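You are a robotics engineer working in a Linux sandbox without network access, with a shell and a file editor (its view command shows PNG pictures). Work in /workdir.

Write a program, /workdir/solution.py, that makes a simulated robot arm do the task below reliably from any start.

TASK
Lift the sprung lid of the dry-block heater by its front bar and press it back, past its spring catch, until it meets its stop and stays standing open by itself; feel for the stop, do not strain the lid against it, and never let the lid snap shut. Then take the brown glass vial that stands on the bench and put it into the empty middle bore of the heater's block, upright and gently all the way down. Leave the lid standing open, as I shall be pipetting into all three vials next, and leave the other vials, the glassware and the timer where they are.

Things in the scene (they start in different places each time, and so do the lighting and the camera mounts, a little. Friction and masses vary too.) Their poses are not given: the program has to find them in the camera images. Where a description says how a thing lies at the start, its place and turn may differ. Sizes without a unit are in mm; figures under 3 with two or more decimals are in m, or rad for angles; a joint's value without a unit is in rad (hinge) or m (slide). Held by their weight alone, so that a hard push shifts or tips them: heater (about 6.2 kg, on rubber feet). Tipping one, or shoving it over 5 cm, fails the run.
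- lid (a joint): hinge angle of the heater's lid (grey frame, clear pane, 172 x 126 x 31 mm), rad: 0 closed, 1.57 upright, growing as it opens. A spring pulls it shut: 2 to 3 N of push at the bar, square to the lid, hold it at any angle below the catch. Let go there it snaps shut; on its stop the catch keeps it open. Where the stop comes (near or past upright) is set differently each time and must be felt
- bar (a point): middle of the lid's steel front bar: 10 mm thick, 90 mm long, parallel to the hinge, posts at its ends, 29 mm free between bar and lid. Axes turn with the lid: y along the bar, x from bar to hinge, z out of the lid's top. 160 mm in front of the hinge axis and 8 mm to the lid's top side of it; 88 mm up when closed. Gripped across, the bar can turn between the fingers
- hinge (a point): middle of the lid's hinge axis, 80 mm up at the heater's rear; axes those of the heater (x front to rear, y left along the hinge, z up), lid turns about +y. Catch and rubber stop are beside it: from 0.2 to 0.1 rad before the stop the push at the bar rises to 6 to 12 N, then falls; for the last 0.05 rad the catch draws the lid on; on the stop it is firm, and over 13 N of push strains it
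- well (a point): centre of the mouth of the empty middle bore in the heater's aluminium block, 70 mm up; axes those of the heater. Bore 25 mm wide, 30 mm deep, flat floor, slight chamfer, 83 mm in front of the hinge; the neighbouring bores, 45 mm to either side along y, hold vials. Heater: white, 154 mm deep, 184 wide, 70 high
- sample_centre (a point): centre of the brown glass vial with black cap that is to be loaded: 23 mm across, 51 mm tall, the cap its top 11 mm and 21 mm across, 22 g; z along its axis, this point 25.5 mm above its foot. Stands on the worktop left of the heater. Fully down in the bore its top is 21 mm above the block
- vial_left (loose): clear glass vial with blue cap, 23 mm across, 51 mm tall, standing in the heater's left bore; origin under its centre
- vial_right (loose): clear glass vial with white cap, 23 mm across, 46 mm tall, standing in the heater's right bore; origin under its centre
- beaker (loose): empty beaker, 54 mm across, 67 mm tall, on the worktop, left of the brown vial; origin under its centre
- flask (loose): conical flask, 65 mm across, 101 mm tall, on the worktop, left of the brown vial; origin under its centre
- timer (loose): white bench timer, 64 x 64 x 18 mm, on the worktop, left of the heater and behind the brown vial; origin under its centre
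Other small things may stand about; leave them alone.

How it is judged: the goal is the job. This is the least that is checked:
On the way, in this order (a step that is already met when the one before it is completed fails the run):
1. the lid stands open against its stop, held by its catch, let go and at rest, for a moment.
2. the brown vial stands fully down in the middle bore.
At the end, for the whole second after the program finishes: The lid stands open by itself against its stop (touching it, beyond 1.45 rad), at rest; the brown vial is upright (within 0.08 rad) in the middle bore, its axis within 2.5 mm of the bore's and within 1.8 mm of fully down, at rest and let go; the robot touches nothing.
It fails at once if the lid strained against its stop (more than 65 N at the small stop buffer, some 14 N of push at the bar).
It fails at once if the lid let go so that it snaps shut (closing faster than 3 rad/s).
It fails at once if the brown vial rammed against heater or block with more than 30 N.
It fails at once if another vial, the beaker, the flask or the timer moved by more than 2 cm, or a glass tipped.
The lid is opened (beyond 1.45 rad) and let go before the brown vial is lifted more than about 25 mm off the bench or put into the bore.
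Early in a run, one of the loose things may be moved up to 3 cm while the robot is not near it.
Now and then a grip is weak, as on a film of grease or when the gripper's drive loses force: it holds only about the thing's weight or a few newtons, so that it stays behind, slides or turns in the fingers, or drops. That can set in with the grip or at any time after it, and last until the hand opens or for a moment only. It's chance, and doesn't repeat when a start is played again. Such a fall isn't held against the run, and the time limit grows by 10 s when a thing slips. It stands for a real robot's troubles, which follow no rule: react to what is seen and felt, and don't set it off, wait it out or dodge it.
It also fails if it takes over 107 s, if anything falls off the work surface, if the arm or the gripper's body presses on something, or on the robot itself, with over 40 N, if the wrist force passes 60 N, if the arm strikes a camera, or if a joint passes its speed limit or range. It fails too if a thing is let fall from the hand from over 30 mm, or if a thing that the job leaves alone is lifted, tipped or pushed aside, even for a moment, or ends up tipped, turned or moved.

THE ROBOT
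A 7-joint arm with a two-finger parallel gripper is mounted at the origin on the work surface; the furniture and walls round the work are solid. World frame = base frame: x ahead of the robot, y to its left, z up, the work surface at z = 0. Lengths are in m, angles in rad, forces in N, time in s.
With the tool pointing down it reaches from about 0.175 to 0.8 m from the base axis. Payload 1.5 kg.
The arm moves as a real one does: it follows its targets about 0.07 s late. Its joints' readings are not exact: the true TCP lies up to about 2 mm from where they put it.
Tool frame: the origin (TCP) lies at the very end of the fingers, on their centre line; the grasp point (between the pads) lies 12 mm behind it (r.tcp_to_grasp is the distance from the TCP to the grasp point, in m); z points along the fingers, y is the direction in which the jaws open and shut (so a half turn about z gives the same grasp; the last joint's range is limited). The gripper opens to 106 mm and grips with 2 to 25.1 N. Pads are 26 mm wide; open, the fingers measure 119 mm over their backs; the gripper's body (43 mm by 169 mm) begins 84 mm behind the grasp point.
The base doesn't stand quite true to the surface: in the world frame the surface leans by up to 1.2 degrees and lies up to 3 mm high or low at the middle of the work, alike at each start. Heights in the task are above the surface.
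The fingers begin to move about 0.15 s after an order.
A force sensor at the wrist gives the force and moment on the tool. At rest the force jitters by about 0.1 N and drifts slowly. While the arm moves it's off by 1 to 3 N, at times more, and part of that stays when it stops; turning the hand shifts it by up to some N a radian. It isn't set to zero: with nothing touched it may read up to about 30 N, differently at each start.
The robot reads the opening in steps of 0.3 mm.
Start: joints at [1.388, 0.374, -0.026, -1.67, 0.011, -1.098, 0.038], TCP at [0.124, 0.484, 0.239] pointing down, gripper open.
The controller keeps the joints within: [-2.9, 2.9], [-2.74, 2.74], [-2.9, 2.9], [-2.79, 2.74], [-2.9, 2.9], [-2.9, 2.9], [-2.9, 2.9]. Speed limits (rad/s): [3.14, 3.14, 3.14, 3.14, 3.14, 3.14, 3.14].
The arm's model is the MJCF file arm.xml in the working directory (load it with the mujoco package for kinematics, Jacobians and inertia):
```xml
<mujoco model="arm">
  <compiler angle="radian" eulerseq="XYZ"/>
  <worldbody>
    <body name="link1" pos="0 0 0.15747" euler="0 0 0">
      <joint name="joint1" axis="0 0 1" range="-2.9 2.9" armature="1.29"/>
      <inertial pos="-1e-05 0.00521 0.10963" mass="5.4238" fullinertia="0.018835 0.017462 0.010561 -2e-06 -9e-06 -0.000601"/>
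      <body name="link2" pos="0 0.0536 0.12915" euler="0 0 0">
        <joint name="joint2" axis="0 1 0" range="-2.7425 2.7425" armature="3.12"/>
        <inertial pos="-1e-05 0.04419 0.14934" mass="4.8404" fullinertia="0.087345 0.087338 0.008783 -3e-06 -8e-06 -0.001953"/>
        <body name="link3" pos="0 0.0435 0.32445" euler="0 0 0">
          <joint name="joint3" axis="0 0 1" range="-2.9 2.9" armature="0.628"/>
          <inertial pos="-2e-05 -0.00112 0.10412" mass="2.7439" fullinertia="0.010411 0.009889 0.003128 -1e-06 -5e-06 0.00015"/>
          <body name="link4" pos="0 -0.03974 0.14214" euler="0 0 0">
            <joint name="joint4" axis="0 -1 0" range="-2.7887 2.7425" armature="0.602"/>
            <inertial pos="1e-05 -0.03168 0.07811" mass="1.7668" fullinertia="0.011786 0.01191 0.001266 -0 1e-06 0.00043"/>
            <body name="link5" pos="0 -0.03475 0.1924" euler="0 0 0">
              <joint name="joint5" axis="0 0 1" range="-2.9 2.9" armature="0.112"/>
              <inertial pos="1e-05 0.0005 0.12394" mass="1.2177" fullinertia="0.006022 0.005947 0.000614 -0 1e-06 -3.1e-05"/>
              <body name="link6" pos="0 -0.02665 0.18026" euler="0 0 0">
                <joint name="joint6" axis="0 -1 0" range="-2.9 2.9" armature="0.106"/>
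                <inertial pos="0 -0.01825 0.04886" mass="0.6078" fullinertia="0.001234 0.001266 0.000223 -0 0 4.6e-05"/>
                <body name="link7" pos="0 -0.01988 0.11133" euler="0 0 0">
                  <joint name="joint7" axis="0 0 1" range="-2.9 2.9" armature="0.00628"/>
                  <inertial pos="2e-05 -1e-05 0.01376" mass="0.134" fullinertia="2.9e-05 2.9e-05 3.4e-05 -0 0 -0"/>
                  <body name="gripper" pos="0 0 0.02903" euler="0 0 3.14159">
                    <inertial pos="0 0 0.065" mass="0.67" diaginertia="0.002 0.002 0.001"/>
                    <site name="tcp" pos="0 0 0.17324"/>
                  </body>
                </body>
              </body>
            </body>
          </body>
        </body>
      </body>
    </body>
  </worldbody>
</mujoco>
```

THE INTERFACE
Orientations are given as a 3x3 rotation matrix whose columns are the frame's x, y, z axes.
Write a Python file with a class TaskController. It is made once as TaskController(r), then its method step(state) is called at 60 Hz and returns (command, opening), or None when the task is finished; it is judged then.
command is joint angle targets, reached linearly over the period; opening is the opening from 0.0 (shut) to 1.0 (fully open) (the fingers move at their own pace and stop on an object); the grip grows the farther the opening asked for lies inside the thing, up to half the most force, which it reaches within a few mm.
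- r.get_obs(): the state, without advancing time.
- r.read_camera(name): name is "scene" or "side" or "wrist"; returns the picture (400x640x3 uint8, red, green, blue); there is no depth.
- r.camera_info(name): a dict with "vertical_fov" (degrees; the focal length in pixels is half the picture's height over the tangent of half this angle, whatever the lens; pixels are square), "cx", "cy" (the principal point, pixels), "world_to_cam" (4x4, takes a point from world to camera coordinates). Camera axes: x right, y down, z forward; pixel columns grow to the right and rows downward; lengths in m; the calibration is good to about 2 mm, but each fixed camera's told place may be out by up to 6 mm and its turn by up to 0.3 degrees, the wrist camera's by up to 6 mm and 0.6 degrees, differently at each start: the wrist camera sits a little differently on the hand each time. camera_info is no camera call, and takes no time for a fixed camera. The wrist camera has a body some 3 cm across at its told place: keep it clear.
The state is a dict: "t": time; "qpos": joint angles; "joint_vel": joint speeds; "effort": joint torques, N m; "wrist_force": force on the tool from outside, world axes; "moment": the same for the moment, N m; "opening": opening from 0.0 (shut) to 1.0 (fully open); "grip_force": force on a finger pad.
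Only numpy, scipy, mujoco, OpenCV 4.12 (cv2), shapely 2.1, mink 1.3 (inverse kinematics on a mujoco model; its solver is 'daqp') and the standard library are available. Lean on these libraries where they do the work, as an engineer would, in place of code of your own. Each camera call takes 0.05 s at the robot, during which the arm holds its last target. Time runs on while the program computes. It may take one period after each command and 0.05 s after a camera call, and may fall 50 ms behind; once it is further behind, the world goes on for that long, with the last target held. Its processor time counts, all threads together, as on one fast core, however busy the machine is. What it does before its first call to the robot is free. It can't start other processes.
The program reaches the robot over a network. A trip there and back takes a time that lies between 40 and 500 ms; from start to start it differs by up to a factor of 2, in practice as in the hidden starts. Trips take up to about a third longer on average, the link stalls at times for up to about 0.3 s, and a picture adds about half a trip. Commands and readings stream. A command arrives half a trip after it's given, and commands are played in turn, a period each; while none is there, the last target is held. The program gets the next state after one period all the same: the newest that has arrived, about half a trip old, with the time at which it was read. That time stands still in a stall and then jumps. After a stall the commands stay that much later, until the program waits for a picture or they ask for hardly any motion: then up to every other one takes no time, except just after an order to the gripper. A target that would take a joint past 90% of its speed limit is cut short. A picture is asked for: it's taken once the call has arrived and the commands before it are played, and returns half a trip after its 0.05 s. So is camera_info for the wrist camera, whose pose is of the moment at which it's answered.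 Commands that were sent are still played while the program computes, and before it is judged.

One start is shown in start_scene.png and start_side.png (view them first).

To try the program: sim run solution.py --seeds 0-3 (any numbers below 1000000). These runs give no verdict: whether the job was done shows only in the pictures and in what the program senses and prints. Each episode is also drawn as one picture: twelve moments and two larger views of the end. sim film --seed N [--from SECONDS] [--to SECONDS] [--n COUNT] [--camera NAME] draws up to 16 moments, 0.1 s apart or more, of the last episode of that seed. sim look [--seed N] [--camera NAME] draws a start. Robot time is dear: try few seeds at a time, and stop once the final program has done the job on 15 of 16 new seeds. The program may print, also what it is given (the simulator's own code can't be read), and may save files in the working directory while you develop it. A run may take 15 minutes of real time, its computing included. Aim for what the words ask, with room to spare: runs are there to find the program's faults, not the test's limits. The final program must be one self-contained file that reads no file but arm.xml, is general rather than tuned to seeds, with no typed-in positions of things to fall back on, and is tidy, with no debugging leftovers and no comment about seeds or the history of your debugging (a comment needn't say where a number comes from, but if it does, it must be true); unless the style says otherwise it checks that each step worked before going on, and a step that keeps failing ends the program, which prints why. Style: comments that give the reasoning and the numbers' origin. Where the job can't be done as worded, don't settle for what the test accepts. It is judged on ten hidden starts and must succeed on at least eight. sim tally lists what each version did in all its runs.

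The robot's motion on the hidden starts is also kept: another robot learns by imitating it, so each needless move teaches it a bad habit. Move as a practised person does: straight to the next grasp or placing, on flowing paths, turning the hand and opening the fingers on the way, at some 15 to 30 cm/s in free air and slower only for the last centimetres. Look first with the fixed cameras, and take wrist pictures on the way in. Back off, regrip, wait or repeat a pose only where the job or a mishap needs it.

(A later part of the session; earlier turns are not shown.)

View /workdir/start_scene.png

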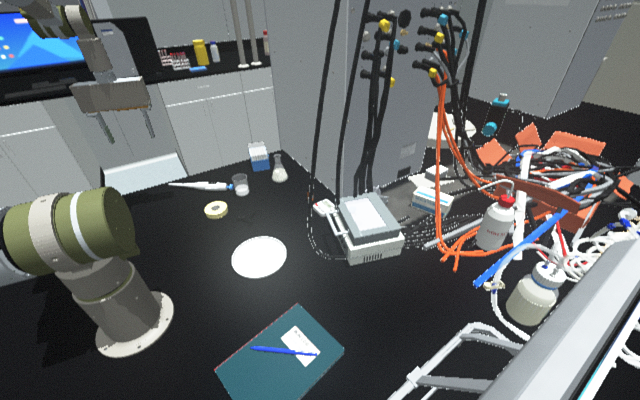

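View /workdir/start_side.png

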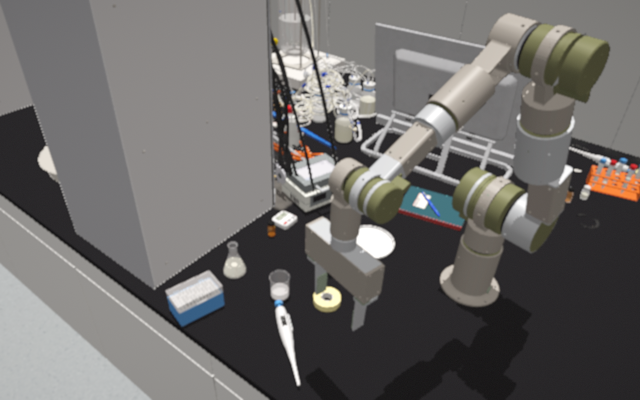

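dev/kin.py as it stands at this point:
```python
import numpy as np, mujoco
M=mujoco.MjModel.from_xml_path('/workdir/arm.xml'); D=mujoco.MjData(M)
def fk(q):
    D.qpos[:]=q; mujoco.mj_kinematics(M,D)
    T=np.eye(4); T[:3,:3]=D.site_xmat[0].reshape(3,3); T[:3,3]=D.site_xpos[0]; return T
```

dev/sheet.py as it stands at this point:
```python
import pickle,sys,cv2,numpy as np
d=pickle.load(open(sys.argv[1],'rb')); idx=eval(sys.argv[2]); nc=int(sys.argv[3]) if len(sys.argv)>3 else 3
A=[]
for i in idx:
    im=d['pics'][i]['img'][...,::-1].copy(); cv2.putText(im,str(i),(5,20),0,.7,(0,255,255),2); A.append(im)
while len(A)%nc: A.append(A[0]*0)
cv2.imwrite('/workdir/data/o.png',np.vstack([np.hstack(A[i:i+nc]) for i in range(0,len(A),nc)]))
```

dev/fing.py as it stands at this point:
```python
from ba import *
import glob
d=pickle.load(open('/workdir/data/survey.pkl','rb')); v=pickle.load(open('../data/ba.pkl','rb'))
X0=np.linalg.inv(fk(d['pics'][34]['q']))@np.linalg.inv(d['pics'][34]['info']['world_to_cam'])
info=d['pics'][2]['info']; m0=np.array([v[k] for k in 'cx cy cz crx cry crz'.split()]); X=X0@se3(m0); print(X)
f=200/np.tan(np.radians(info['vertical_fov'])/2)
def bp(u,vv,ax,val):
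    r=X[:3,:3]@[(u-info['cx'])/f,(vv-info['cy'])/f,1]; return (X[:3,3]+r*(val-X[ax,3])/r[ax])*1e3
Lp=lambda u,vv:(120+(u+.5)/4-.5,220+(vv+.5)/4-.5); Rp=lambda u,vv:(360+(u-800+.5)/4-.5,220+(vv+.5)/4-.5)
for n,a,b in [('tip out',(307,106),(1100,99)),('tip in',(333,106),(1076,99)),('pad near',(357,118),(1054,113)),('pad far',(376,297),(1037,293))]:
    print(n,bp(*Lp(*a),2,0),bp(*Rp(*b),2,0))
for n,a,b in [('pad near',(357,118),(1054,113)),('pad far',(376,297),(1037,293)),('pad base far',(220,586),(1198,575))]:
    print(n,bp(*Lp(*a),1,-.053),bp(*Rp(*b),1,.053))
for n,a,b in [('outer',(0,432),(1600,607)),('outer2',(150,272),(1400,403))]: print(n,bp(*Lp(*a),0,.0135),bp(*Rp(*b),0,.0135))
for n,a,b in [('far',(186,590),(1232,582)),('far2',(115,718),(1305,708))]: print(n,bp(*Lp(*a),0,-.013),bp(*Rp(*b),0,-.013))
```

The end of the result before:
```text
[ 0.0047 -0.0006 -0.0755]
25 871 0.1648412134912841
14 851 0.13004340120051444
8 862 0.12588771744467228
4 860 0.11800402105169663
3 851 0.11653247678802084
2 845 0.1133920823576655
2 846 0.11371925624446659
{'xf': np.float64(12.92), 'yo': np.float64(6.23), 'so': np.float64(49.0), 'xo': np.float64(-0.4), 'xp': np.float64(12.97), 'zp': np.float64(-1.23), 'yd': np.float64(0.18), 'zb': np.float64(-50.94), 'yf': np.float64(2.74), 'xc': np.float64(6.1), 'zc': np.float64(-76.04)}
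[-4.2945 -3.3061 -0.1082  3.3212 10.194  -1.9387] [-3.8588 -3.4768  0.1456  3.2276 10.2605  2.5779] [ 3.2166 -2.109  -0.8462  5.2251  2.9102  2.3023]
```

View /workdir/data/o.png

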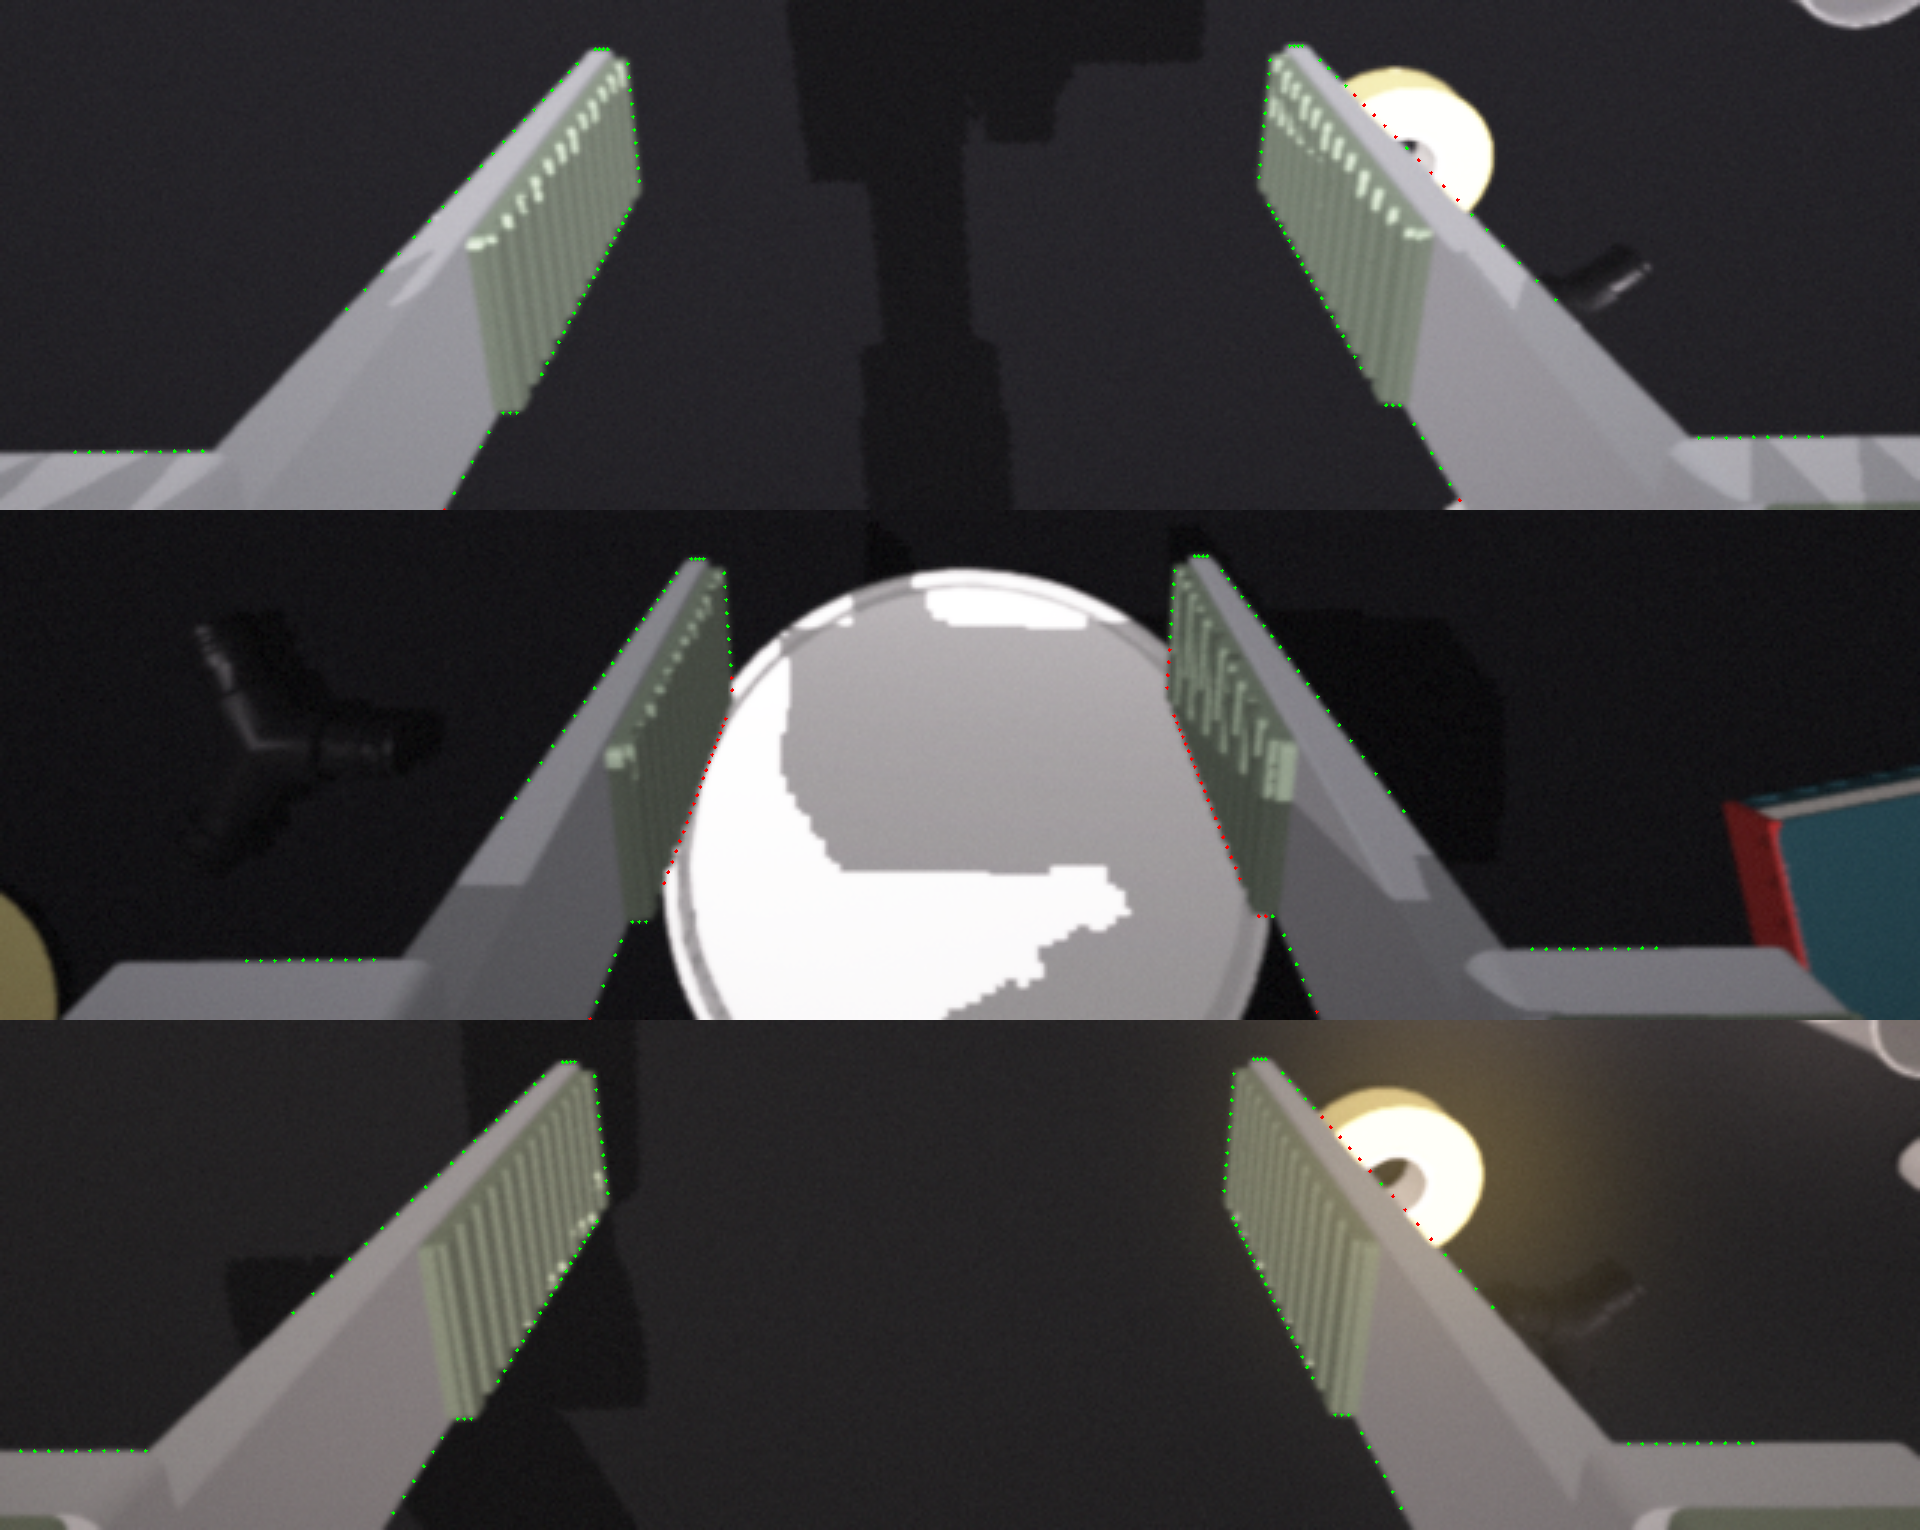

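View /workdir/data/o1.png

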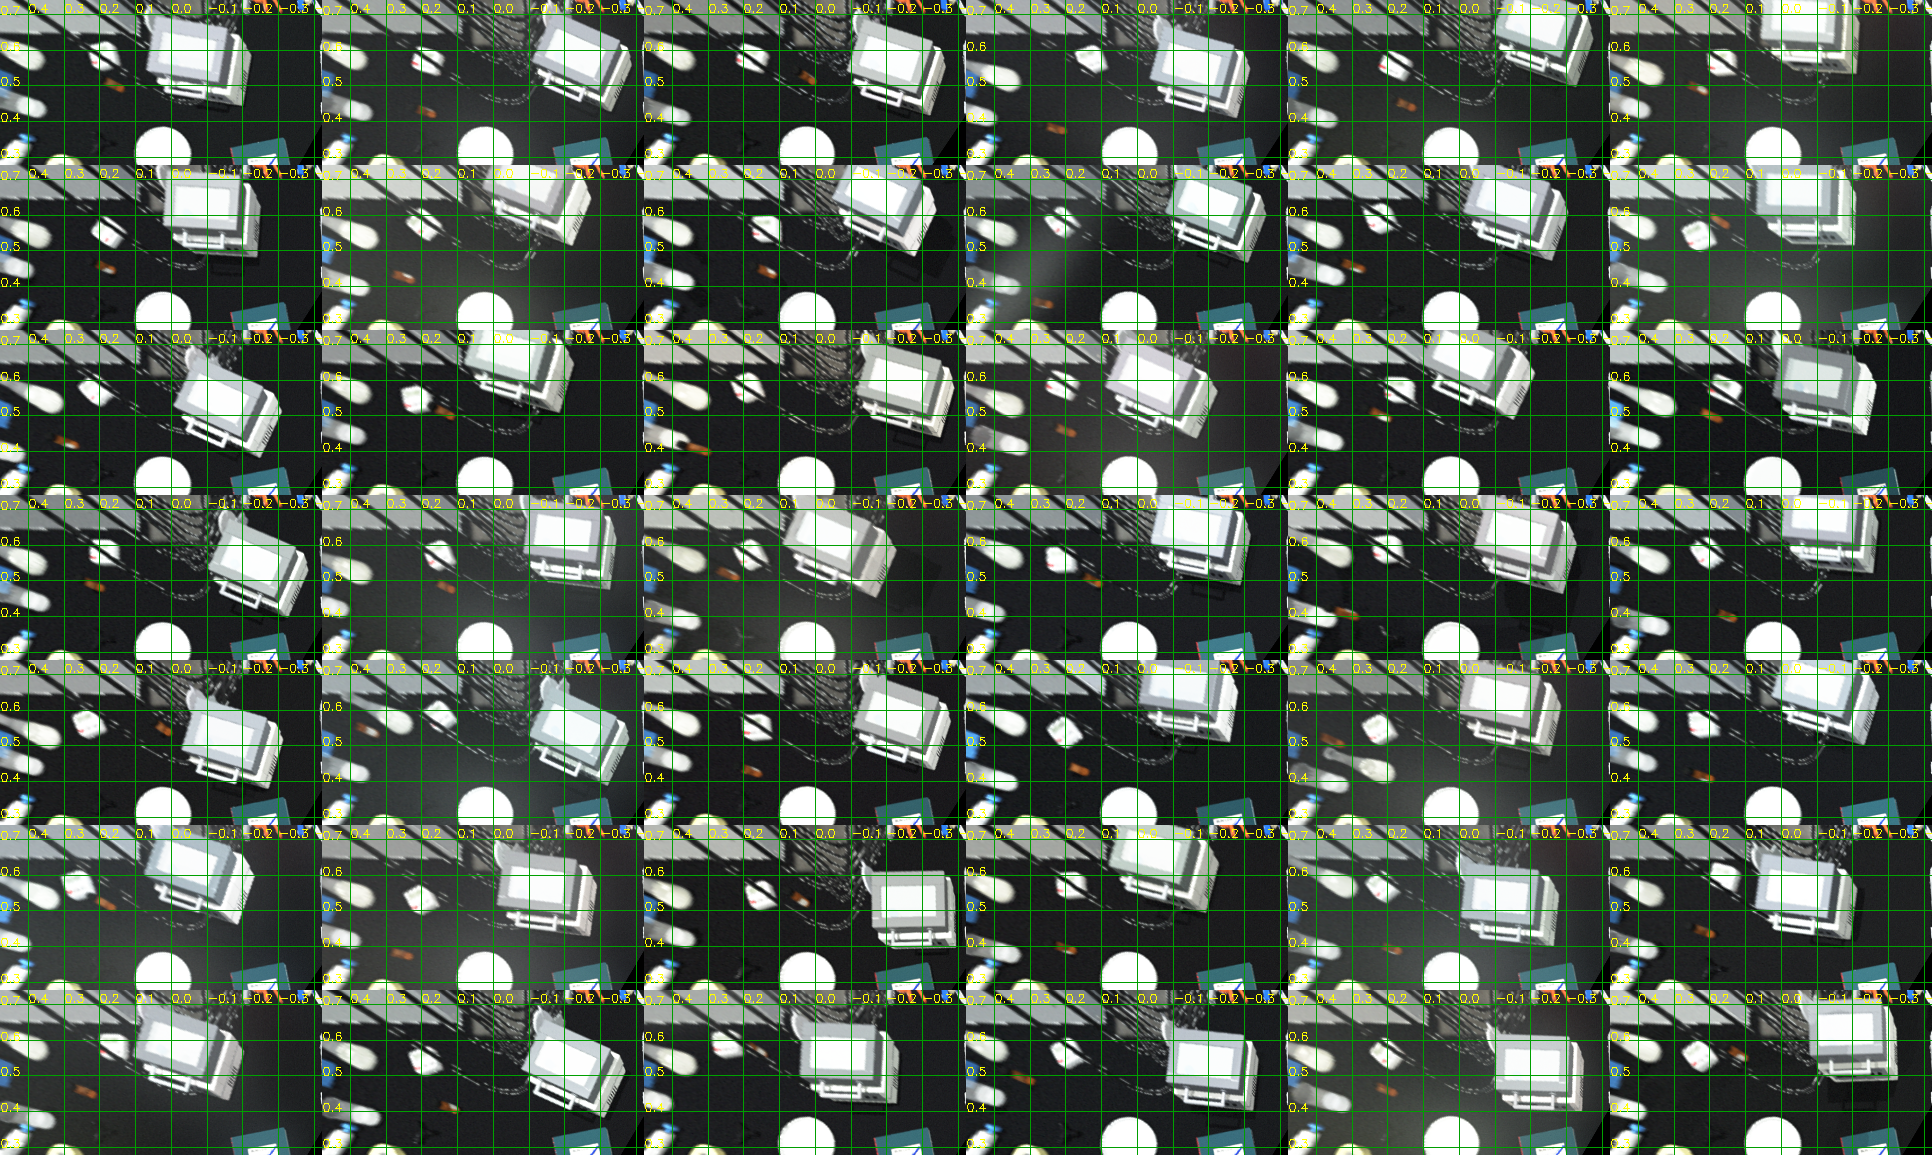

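```bash
cd /workdir/dev; cat > plot.py <<'E'
import numpy as np,cv2
COL=[(200,0,0),(0,140,0),(0,0,220),(160,0,160),(0,150,150),(0,0,0),(150,150,0)]
def plot(panels,out='/workdir/data/o.png',W=1700,H=270):
    A=[]
    for title,x,Y in panels:
        Y=np.asarray(Y,float).reshape(len(x),-1); im=np.full((H,W,3),255,np.uint8); x=np.asarray(x)
        lo,hi=np.nanmin(Y),np.nanmax(Y)+1e-9; X=lambda v:(50+(v-x.min())/(np.ptp(x)+1e-9)*(W-60)); YY=lambda v:(H-18-(v-lo)/(hi-lo)*(H-35))
        def ticks(a,b,n):
            s=10**np.floor(np.log10((b-a)/n)); s*=min([1,2,5,10],key=lambda k:abs(k*s-(b-a)/n)); return np.arange(np.ceil(a/s),b/s)*s
        for v in ticks(lo,hi,7): cv2.line(im,(50,int(YY(v))),(W,int(YY(v))),(220,)*3); cv2.putText(im,f'{v:.4g}',(0,int(YY(v))+4),0,.4,0)
        for v in ticks(x.min(),x.max(),20): cv2.line(im,(int(X(v)),0),(int(X(v)),H-15),(220,)*3); cv2.putText(im,f'{v:.4g}',(int(X(v))-10,H-3),0,.4,0)
        for k in range(Y.shape[1]): cv2.polylines(im,[np.c_[X(x),YY(Y[:,k])].astype(np.int32)],False,COL[k%7],1,cv2.LINE_AA)
        cv2.putText(im,title+' (blue,green,red)',(60,14),0,.5,0); A.append(im)
    cv2.imwrite(out,np.vstack(A))
E
cat > e.py <<'E'
import pickle,numpy as np
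from kin import *; from plot import plot
d=pickle.load(open('/workdir/data/survey.pkl','rb')); L=d['log'][:700]
t=np.array([l[0]['t'] for l in L]); F=np.array([l[0]['wrist_force'] for l in L]); P=np.array([fk(l[0]['qpos'])[:3,3] for l in L]); C=np.array([fk(l[1])[:3,3] for l in L])
plot([('F',t,F-F[0]),('cmd-meas mm',t,(C-P)*1e3),('same clipped',t,np.clip((C-P)*1e3,-3,3)),('cmd speed',t,np.gradient(C,axis=0)*60),('dt',t[1:],np.diff(t))])
E
python e.py
```

View /workdir/data/o.png

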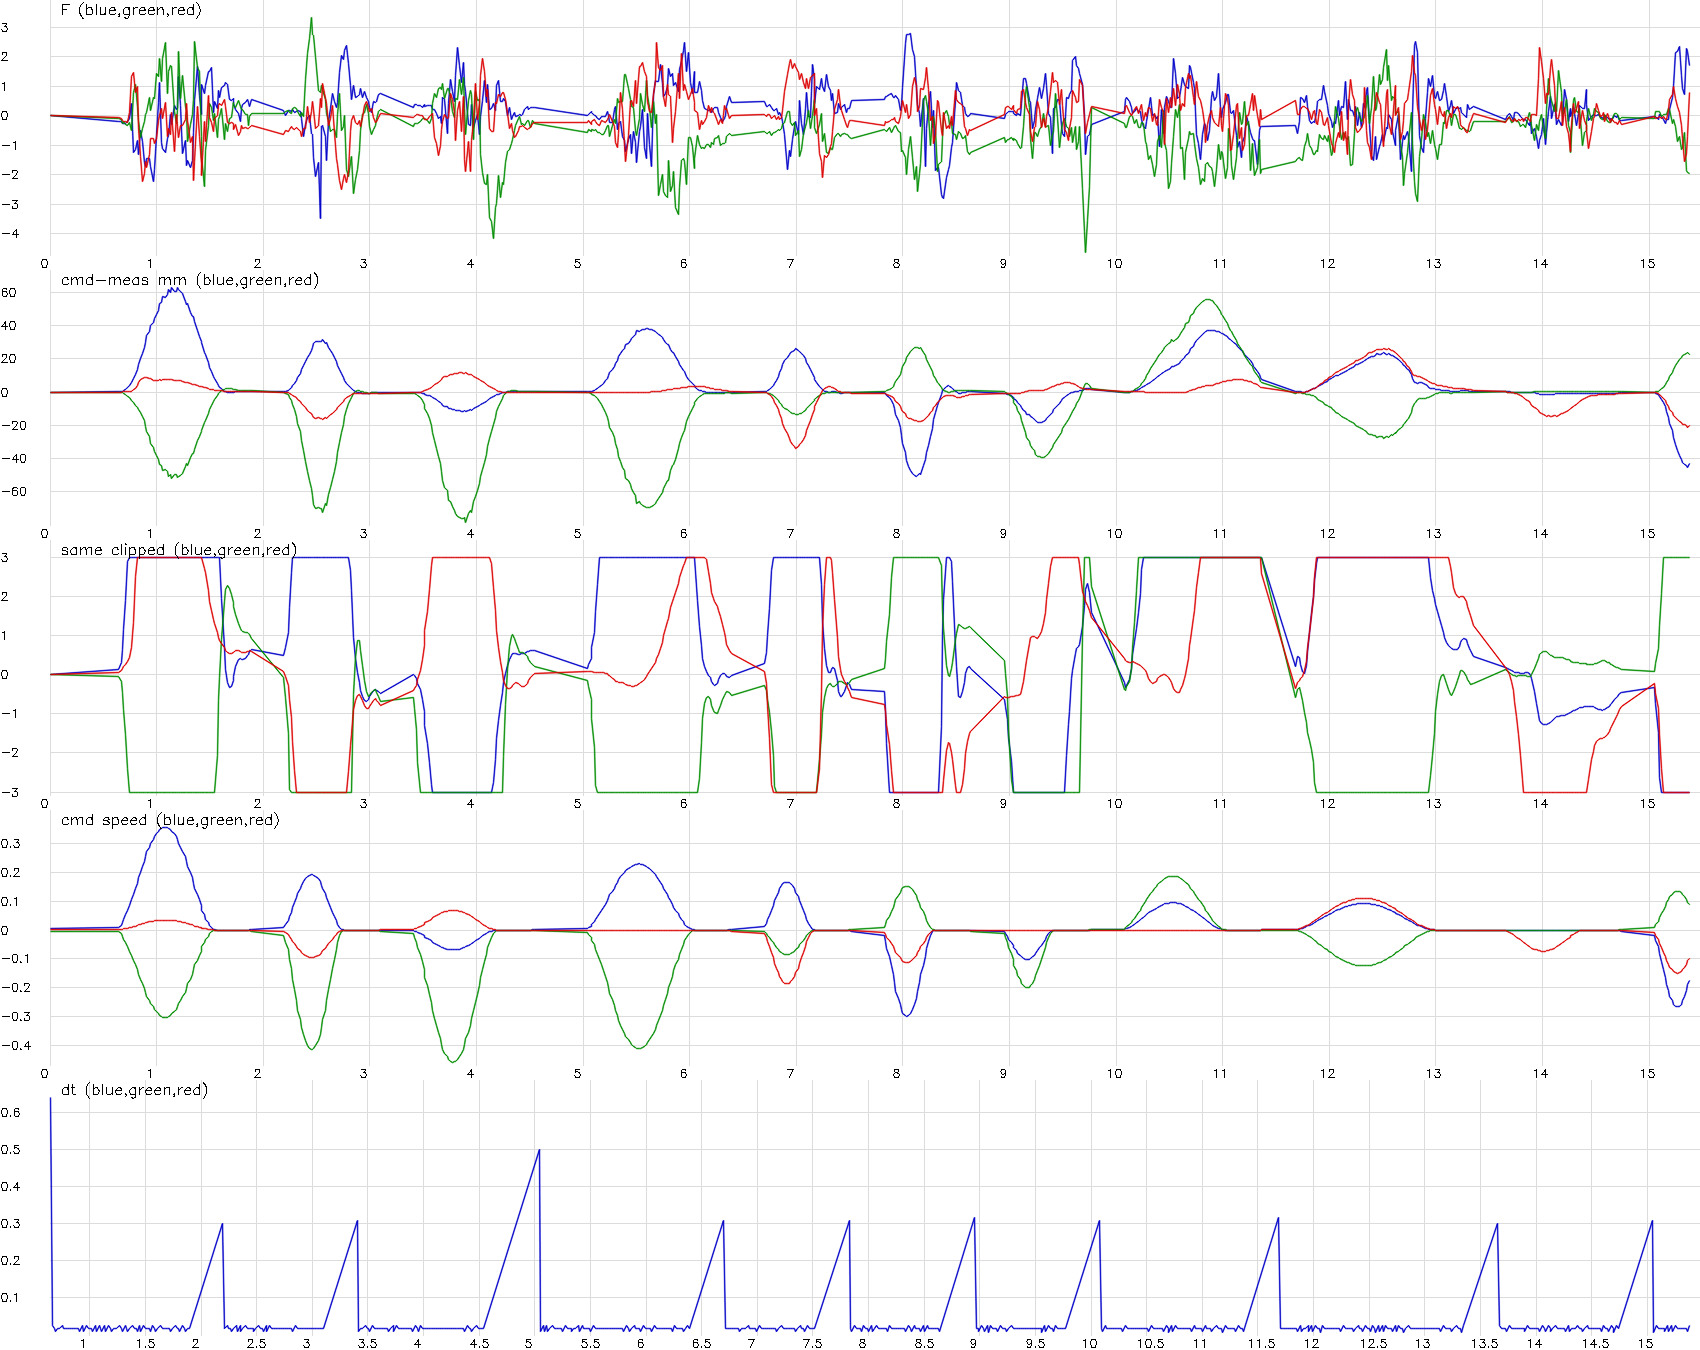

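```bash
cd /workdir; cat > solution.py <<'E'
"""Open the dry-block heater's sprung lid, then load the brown vial into the middle bore."""
from collections import deque

import cv2
import mink
import mujoco
import numpy as np
from scipy.ndimage import gaussian_filter1d, map_coordinates
from scipy.optimize import least_squares
from scipy.signal import convolve
from scipy.spatial.transform import Rotation

DT = 1 / 60
X, Y, Z = np.eye(3)

BENCH_Z0, BENCH_SLOPE = 0.003, np.array([0.001, -0.007])
UP = np.append(-BENCH_SLOPE, 1) / np.hypot(1, np.linalg.norm(BENCH_SLOPE))

HINGE = np.array([0.083, 0, 0.080])
BAR_ARM = np.array([-0.160, 0, 0.008])
BAR_RADIUS = 0.005
WELL = np.array([0, 0, 0.070])
PANE = (-0.0192, 0.0541, 0.0641, 0.1017)
LID_TOP = (-0.043, 0.0877, 0.0856, 0.1029)
VIAL_RADIUS = 0.0115
JAW_SPAN = 0.106
BAR_DEPTH = 0.015
BAR_TILT = 0.5


class Failure(Exception):
    """A step went wrong beyond repair; the message says why."""


def unit(v):
    return v / np.linalg.norm(v, axis=-1, keepdims=True)


def frame(position=(0, 0, 0), rotation=np.eye(3)):
    pose = np.eye(4)
    pose[:3, :3], pose[:3, 3] = rotation, position
    return pose


def nudge(x):
    return frame(x[:3], cv2.Rodrigues(np.asarray(x[3:], float))[0])


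def apply(pose, points):
    return points @ pose[:3, :3].T + pose[:3, 3]


def bench_frame(xy, yaw=0.0):
    left = unit(np.cross(UP, [np.cos(yaw), np.sin(yaw), 0]))
    return frame([*xy[:2], BENCH_Z0 + BENCH_SLOPE @ xy[:2]], np.column_stack([np.cross(left, UP), left, UP]))


def finger_axis(point, tilt):
    return np.sin(tilt) * unit(point * [1, 1, 0]) - np.cos(tilt) * Z


def bar_point(heater, angle):
    return apply(heater, HINGE + Rotation.from_rotvec(angle * Y).apply(BAR_ARM))


def bar_grasp(heater, angle, back=0.0):
    bar = bar_point(heater, angle)
    u = np.clip((angle - 0.3) / 0.95, 0, 1)
    z = finger_axis(bar, BAR_TILT * (1 - u * u * (3 - 2 * u)))
    y = unit(np.cross(z, heater[:3, 1]))
    return frame(bar + (BAR_DEPTH - back) * z, np.column_stack([np.cross(y, z), y, z]))


def vial_hand(point, tilt=0.3):
    z = finger_axis(point, tilt)
    y = unit(np.cross(point, Z))
    return frame(point, np.column_stack([np.cross(y, z), y, z]))


class View:
    def __init__(self, image, info, pose):
        self.image, self.pose = image, pose
        self.grey = image.mean(axis=2, dtype=np.float32)
        self.focal = image.shape[0] / 2 / np.tan(np.radians(info["vertical_fov"]) / 2)
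        self.centre = np.array([info["cx"], info["cy"]])

    def pixels(self, points, pose=np.eye(4)):
        seen = apply(np.linalg.solve(self.pose, pose), points)
        return self.focal * seen[..., :2] / seen[..., 2:] + self.centre

    def over_bench(self, pixel, height):
        ray = self.pose[:3, :3] @ np.append((pixel - self.centre) / self.focal, 1)
        eye = self.pose[:3, 3]
        return eye + ray * (height - UP @ (eye - BENCH_Z0 * Z)) / (UP @ ray)


def line(a, b, count):
    a, b = np.array(a, float), np.array(b, float)
    points = np.linspace(a + 0.08 * (b - a), b - 0.08 * (b - a), count)
    return np.stack([points, points + 1e-4 * unit(b - a)], axis=1)


def rectangle(front, rear, half_width, height, count=14):
    corners = [(front, -half_width, height), (rear, -half_width, height),
               (rear, half_width, height), (front, half_width, height)]
    return np.concatenate([line(corners[i - 1], corners[i], count) for i in range(4)])


def rod_sides(a, b, radius, eye, count):
    side = radius * unit(np.cross(b - a, eye - a))
    return np.concatenate([line(a + side, b + side, count), line(b - side, a - side, count)])


def finger_outline(half_gap):
    h = half_gap
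    edges = np.concatenate([
        line((0.0125, h + 0.0097, -0.070), (0.0129, h + 0.0062, 0), 20),
        line((0.0129, h + 0.0057, 0), (0.0129, h + 0.0033, 0), 4),
        line((0.013, h, -0.0012), (-0.013, h, -0.0012), 10),
        line((-0.013, h + 0.0002, -0.003), (-0.013, h + 0.0002, -0.048), 20),
        line((-0.013, h + 0.0005, -0.0509), (-0.013, h + 0.0025, -0.0509), 3),
        line((-0.0129, h + 0.0027, -0.053), (-0.0129, h + 0.0027, -0.066), 6),
        line((0.0061, h + 0.030, -0.076), (0.0061, h + 0.016, -0.076), 10)])
    return np.concatenate([edges, edges[:, ::-1] * [1, -1, 1]])


def closed_lid_outline(eye):
    bar = HINGE + BAR_ARM
    return np.concatenate([rectangle(*PANE), rectangle(*LID_TOP),
                           rod_sides(bar - 0.04 * Y, bar + 0.04 * Y, BAR_RADIUS, eye, 10)])


def find_edges(grey, pixels, normals, reach):
    steps = np.arange(-reach - 2, reach + 2.01, 0.5)
    along = normals[:, ::-1] * [-1, 1]
    spots = (pixels[:, None, None] + steps[:, None, None] * normals[:, None, None]
             + np.arange(-1, 2)[:, None] * along[:, None, None])
    profile = map_coordinates(grey, [spots[..., 1], spots[..., 0]], order=1, mode="nearest").mean(axis=2)
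    slope = 2 * gaussian_filter1d(profile, 1.5, axis=1, order=1)[:, 3:-3]
    best = slope[:, 1:-1].argmax(axis=1) + 1
    before, peak, after = (slope[np.arange(len(best)), best + k] for k in (-1, 0, 1))
    offset = steps[3:-3][best] + 0.25 * (before - after) / np.minimum(before - 2 * peak + after, -1e-6)
    inside = np.all((pixels > 3) & (pixels < np.array(grey.shape[::-1]) - 4), axis=1)
    return pixels + offset[:, None] * normals, inside & (peak >= np.maximum(before, after)) & (peak > 4)


def fit_outline(view, outline, guess, sigma, reaches, grey=None):
    grey = view.grey if grey is None else grey
    sigma, x = np.array(sigma), np.zeros(6)
    for reach in reaches:
        pose = guess @ nudge(x * sigma)
        edges = outline(np.linalg.solve(pose, view.pose)[:3, 3])
        pixels = view.pixels(edges, pose)
        normals = unit(pixels[:, 1] - pixels[:, 0])[:, ::-1] * [1, -1]
        found, ok = find_edges(grey, pixels[:, 0], normals, reach)
        scale = max(0.3, reach / 8)

        def misfit(x):
            return np.sum((view.pixels(edges[ok, 0], guess @ nudge(x * sigma)) - found[ok]) * normals[ok], axis=1)

        def residuals(x):
            error = misfit(x) / scale
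            return np.append(np.sign(error) * np.sqrt(np.log1p(error ** 2)) * scale / 0.3, x)

        x = least_squares(residuals, x, method="lm", ftol=1e-3, max_nfev=60).x
    return guess @ nudge(x * sigma), np.sum(np.abs(misfit(x)) < 0.8) / len(edges)


def find_heater(view):
    cell = 0.003
    grid = np.stack(np.meshgrid(np.arange(0.15, 0.9, cell), np.arange(-0.6, 0.6, cell), indexing="ij"), axis=-1)
    pixels = view.pixels(np.dstack([grid, BENCH_Z0 + grid @ BENCH_SLOPE + PANE[3]]))
    plan = cv2.remap(view.grey, pixels.astype(np.float32), None, cv2.INTER_LINEAR)
    half = 24
    offsets = (np.moveaxis(np.indices((2 * half + 1,) * 2), 0, -1) - half) * cell
    middle, best = (PANE[0] + PANE[1]) / 2, []
    for yaw in np.arange(-1.2, 1.21, 0.15):
        x, y = offsets @ [np.cos(yaw), np.sin(yaw)], offsets @ [-np.sin(yaw), np.cos(yaw)]
        beyond = np.maximum(np.abs(x) - (PANE[1] - middle), np.abs(y) - PANE[2])
        inner, outer = (beyond < 0) & (beyond > -0.012), (beyond > 0) & (beyond < 0.012)
        kernel = (inner / inner.sum() - outer / outer.sum()).astype(np.float32)
        response = cv2.filter2D(plan, -1, kernel)
        best.append((response, yaw))
    score = np.max([r for r, _ in best], axis=0)
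    fits = []
    for _ in range(5):
        spot = np.unravel_index(score.argmax(), score.shape)
        yaw = max(best, key=lambda b: b[0][spot])[1]
        guess = bench_frame(grid[spot], yaw) @ frame(-middle * X)
        fits.append(fit_outline(view, closed_lid_outline, guess, [0.01, 0.01, 1e-5, 1e-5, 1e-5, 0.1], (4, 2)))
        if fits[-1][1] > 0.6:
            break
        score[np.linalg.norm(grid - grid[spot], axis=-1) < 0.06] = 0
    return max(fits, key=lambda fit: fit[1])


class TaskController:
    def __init__(self, r):
        self.r = r
        model = mujoco.MjModel.from_xml_path("arm.xml")
        self.arm, self.measured = mink.Configuration(model), mink.Configuration(model)
        self.reach = mink.FrameTask("tcp", "site", position_cost=1.0, orientation_cost=0.5)
        self.posture = mink.PostureTask(model, cost=[0, 0, 0.003, 0, 0.003, 0, 0])
        self.posture.set_target(np.zeros(7))
        self.limits = [mink.ConfigurationLimit(model, min_distance_from_limits=0.03),
                       mink.VelocityLimit(model, {model.joint(j).name: 2.4 for j in range(7)})]
        self.state = r.get_obs()
        self.arm.update(self.state["qpos"])
        self.target = self.hand()
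        self.gap = JAW_SPAN
        self.forces = deque(maxlen=12)
        self.job = self.run()

    def step(self, state):
        self.state = state
        self.forces.append(state["wrist_force"])
        try:
            next(self.job)
        except StopIteration:
            return None
        except Failure as why:
            print("Stopped:", why)
            return None
        self.reach.set_target(mink.SE3.from_matrix(self.target))
        velocity = mink.solve_ik(self.arm, [self.reach, self.posture], DT, "daqp", 1e-4, limits=self.limits)
        self.arm.integrate_inplace(velocity, DT)
        return self.arm.q.copy(), self.gap / JAW_SPAN

    def hand(self):
        self.measured.update(self.state["qpos"])
        return self.measured.get_transform_frame_to_world("tcp", "site").as_matrix()

    def force(self, count=4):
        return np.mean(list(self.forces)[-count:], axis=0)

    def wait(self, seconds):
        for _ in range(round(seconds / DT)):
            yield

    def glide(self, *legs, blend=0.45):
        start = Rotation.from_matrix(self.target[:3, :3])
        track = [np.append(self.target[:3, 3], np.zeros(3))[None]]
        for pose, speed in legs:
            here = track[-1][-1]
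            there = np.append(pose[:3, 3], (Rotation.from_matrix(pose[:3, :3]) * start.inv()).as_rotvec())
            seconds = max(np.linalg.norm((there - here)[:3]) / speed, np.linalg.norm((there - here)[3:]) / 1.6)
            track.append(np.linspace(here, there, int(seconds / DT) + 2)[1:])
        window = np.hanning(round(blend / DT) + 2)[1:-1, None]
        padded = np.pad(np.concatenate(track), ((len(window) - 1,) * 2, (0, 0)), mode="edge")
        for row in convolve(padded, window / window.sum(), mode="valid", method="direct")[1:]:
            self.target = frame(row[:3], (Rotation.from_rotvec(row[3:]) * start).as_matrix())
            yield

    def fixed_view(self, name):
        info = self.r.camera_info(name)
        return View(self.r.read_camera(name), info, np.linalg.inv(info["world_to_cam"]))

    def wrist_view(self):
        yield from self.wait(0.1)
        image = self.r.read_camera("wrist")
        self.state = self.r.get_obs()
        return View(image, self.wrist_lens, self.hand() @ self.mount)

    def calibrate_wrist(self):
        self.wrist_lens = self.r.camera_info("wrist")
        view = View(self.r.read_camera("wrist"), self.wrist_lens, np.linalg.inv(self.wrist_lens["world_to_cam"]))
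        fingers = finger_outline(self.state["opening"] * JAW_SPAN / 2)
        hand, support = fit_outline(view, lambda eye: fingers, self.hand(), [0.004] * 3 + [0.006] * 3, (28, 12, 4, 2))
        self.mount = np.linalg.solve(hand, view.pose)
        print("mount", support, self.mount[:3, 3])

    def run(self):
        heater, support = find_heater(self.fixed_view("scene"))
        print("scene", support, heater[:3, 3], np.arctan2(heater[1, 0], heater[0, 0]))
        self.calibrate_wrist()
        look = bar_grasp(heater, 0, back=0.085)
        via = frame((self.target[:3, 3] + look[:3, 3]) / 2, (Rotation.from_matrix([self.target[:3, :3], look[:3, :3]]).mean()).as_matrix())
        via[:2, 3] = unit(via[:2, 3]) * 0.40
        self.gap = 0.028
        yield from self.glide((via, 0.3), (look, 0.3), blend=0.7)
        view = yield from self.wrist_view()
        heater, support = fit_outline(view, closed_lid_outline, heater, [0.01, 0.01, 0.003, 0.005, 0.005, 0.05], (16, 8, 4, 2))
        print("wrist", support, heater[:3, 3], np.arctan2(heater[1, 0], heater[0, 0]), heater[:3, 2])
        self.heater = heater
        zero = self.force(6)
        yield from self.glide((bar_grasp(heater, 0, back=0.025), 0.2), (bar_grasp(heater, 0), 0.08), blend=0.35)
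        self.gap = 0
        yield from self.wait(0.6)
        print("grip", self.state["opening"] * JAW_SPAN, self.state["grip_force"])
        angle, rate, peak, past = 0, 0, 0, False
        while angle < 2.1:
            push = -(self.force() - zero) @ unit(bar_point(heater, angle + 0.01) - bar_point(heater, angle))
            want = 0.9 if angle < 1.0 else 0.03 if past else 0.12
            rate += np.clip(want - rate, -2 * DT, 2 * DT)
            angle += rate * DT
            self.target = bar_grasp(heater, angle)
            if angle > 1.25:
                peak = max(peak, push)
                if peak > 5 and push < 1.5:
                    past = True
                if past and push > 4 or push > 14:
                    break
            yield
        print("stop", angle, peak)
        yield from self.wait(0.5)
        self.gap = 0.03
        yield from self.wait(0.6)
        yield from self.glide((bar_grasp(heater, angle, back=0.04), 0.15))
E
cat > dev/harness.py <<'E'

# ---- development harness (appended to a copy of the program) ----
import pickle as _pk, time as _tm
_Base = TaskController
class _Rec:
    def __init__(s, r, owner): s._r, s._o = r, owner
    def __getattr__(s, k): return getattr(s._r, k)
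    def read_camera(s, n):
        im = s._r.read_camera(n); o = s._r.get_obs()
        s._o._pics.append(dict(cam=n, img=im, q=o['qpos'], t=o['t'], op=o['opening'], v=o['joint_vel'],
            info=s._r.camera_info(n) if n != 'wrist' else getattr(s._o, 'wrist_lens', None)))
        return im
class TaskController(_Base):
    def __init__(s, r):
        s._pics, s._log = [], []
        np.set_printoptions(precision=4, suppress=True)
        super().__init__(_Rec(r, s))
    def step(s, st):
        try: out = super().step(st)
        except Exception:
            import traceback; print(traceback.format_exc()); out = None
        if out is None:
            keep = {k: v for k, v in vars(s).items() if isinstance(v, (np.ndarray, float, dict))}
            name = f'/workdir/data/run_{_tm.time_ns()}.pkl'; print(name)
            _pk.dump(dict(log=s._log, pics=s._pics, vars=keep), open(name, 'wb'))
        else:
            g, names = s.job, []
            while g is not None and hasattr(g, 'gi_code'): names.append(g.gi_code.co_name); g = g.gi_yieldfrom
            s._log.append((dict(st), out[0].copy(), out[1], '/'.join(names[1:])))
        return out
E
cat > dev/t1.py <<'E'
import sys,pickle,glob,time; sys.path.insert(0,'/workdir')
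from solution import *
np.set_printoptions(precision=4,suppress=True)
L=pickle.load(open('/workdir/data/looks.pkl','rb'))
V=lambda im,info: View(im,info,np.linalg.inv(info['world_to_cam']))
for f in sorted(glob.glob('/workdir/data/p0_*')):
    d=pickle.load(open(f,'rb')); h,s=find_heater(V(*d['scene'])); print(s,h[:3,3],np.arctan2(h[1,0],h[0,0]))
    from kin import fk
    v=V(*d['wrist']); F=finger_outline(.053); t=time.time(); hand,s=fit_outline(v,lambda e:F,fk(d['obs']['qpos']),[.004]*3+[.006]*3,(28,12,4,2)); print(s,np.linalg.solve(hand,v.pose)[:3,3],time.time()-t)
for s in range(3,45):
    t=time.process_time(); h,q=find_heater(V(*L[s,'scene'])); y=np.arctan2(h[1,0],h[0,0]); b=bar_point(h,0)
    print(s,round(q,2),h[:3,3],round(y,2),'bar r',np.hypot(*b[:2]).round(3),'mis',round(y-np.arctan2(b[1],b[0]),2),round(time.process_time()-t,3))
E
cd dev; OMP_NUM_THREADS=1 OPENBLAS_NUM_THREADS=1 python t1.py
```

```text
0.25757575757575757 [0.6291 0.2015 0.0022] -0.6183380913694106
0.9178082191780822 [ 0.0797 -0.0005 -0.1513] 0.03326559066772461
0.23484848484848486 [0.6252 0.1932 0.0023] -0.6116594433945073
0.9383561643835616 [ 0.0784  0.006  -0.1527] 0.03435635566711426
3 0.26 [0.6198 0.1888 0.0023] -0.63 bar r 0.605 mis -1.03 0.27
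4 0.45 [ 0.5073 -0.3357  0.0059] 1.16 bar r 0.626 mis 1.87 0.294
5 0.39 [ 0.4981 -0.3189  0.0057] 1.26 bar r 0.615 mis 1.95 0.257
6 0.23 [0.6167 0.1844 0.0023] -0.65 bar r 0.601 mis -1.04 0.263
7 0.31 [ 0.58   -0.3258  0.0059] 1.22 bar r 0.682 mis 1.85 0.251
8 0.32 [ 0.7826 -0.1362  0.0047] -1.15 bar r 0.754 mis -1.06 0.264
9 0.29 [0.4511 0.2617 0.0016] 1.29 bar r 0.469 mis 0.88 0.175
10 0.23 [ 0.6766 -0.4561  0.0069] -1.32 bar r 0.76 mis -0.79 0.234
11 0.23 [0.6759 0.2527 0.0019] -0.68 bar r 0.686 mis -1.13 0.256
12 0.26 [ 0.5486 -0.3106  0.0057] 1.2 bar r 0.646 mis 1.83 0.236
13 0.24 [0.6275 0.1983 0.0022] -0.62 bar r 0.615 mis -1.03 0.268
14 0.27 [0.6298 0.2022 0.0022] -0.61 bar r 0.618 mis -1.02 0.189
15 0.31 [ 0.8734 -0.2934  0.0059] -1.1 bar r 0.868 mis -0.84 0.194
16 0.36 [ 0.5929 -0.1773  0.0048] 1.28 bar r 0.623 mis 1.7 0.212
17 0.28 [0.6265 0.1991 0.0022] -0.62 bar r 0.614 mis -1.02 0.269
18 0.25 [0.6251 0.1936 0.0023] -0.64 bar r 0.612 mis -1.04 0.219
19 0.24 [0.6223 0.1958 0.0023] -0.6 bar r 0.608 mis -1.01 0.201
20 0.27 [0.6607 0.2387 0.002 ] -0.64 bar r 0.663 mis -1.08 0.241
21 0.41 [ 0.4772 -0.3305  0.0058] 1.17 bar r 0.6 mis 1.9 0.277
22 0.23 [0.6861 0.2632 0.0018] -0.69 bar r 0.7 mis -1.15 0.204
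23 0.25 [0.6188 0.1874 0.0023] -0.62 bar r 0.603 mis -1.02 0.193
24 0.3 [ 0.5921 -0.2353  0.0052] -0.2 bar r 0.561 mis 0.2 0.241
25 0.23 [0.6629 0.2484 0.0019] -0.6 bar r 0.667 mis -1.06 0.271
26 0.23 [0.7022 0.2828 0.0017] -0.68 bar r 0.723 mis -1.16 0.285
27 0.31 [ 0.4894 -0.169   0.0047] 1.27 bar r 0.526 mis 1.75 0.267
28 0.27 [0.4919 0.1914 0.0022] -0.29 bar r 0.47 mis -0.76 0.28
29 0.25 [0.6262 0.1986 0.0022] -0.61 bar r 0.613 mis -1.01 0.264
30 0.22 [0.4928 0.0628 0.0031] 0.68 bar r 0.433 mis 0.65 0.179
31 0.28 [ 0.8184 -0.0745  0.0043] -0.3 bar r 0.746 mis -0.23 0.194
32 0.35 [ 0.585  -0.2257  0.0052] 1.27 bar r 0.637 mis 1.76 0.177
33 0.3 [ 0.8731 -0.2931  0.0059] -1.12 bar r 0.869 mis -0.86 0.197
34 0.3 [0.6241 0.2032 0.0022] -0.59 bar r 0.612 mis -1.0 0.266
35 0.22 [0.6666 0.2405 0.002 ] -0.66 bar r 0.671 mis -1.1 0.262
36 0.26 [0.6605 0.2452 0.0019] -0.6 bar r 0.663 mis -1.05 0.27
37 0.27 [0.6214 0.1899 0.0023] -0.66 bar r 0.609 mis -1.06 0.291
38 0.28 [ 0.4675 -0.076   0.004 ] -0.17 bar r 0.396 mis -0.01 0.274
39 0.23 [0.6176 0.1868 0.0023] -0.62 bar r 0.602 mis -1.02 0.248
40 0.3 [ 0.4926 -0.2795  0.0054] -0.43 bar r 0.489 mis 0.1 0.232
41 0.37 [0.542  0.0995 0.0028] 0.93 bar r 0.497 mis 0.85 0.231
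42 0.36 [ 0.5002 -0.2623  0.0053] -0.11 bar r 0.493 mis 0.43 0.231
43 0.27 [0.6252 0.1967 0.0022] -0.61 bar r 0.611 mis -1.01 0.24
44 0.27 [0.6113 0.1753 0.0024] -0.65 bar r 0.593 mis -1.03 0.241
```

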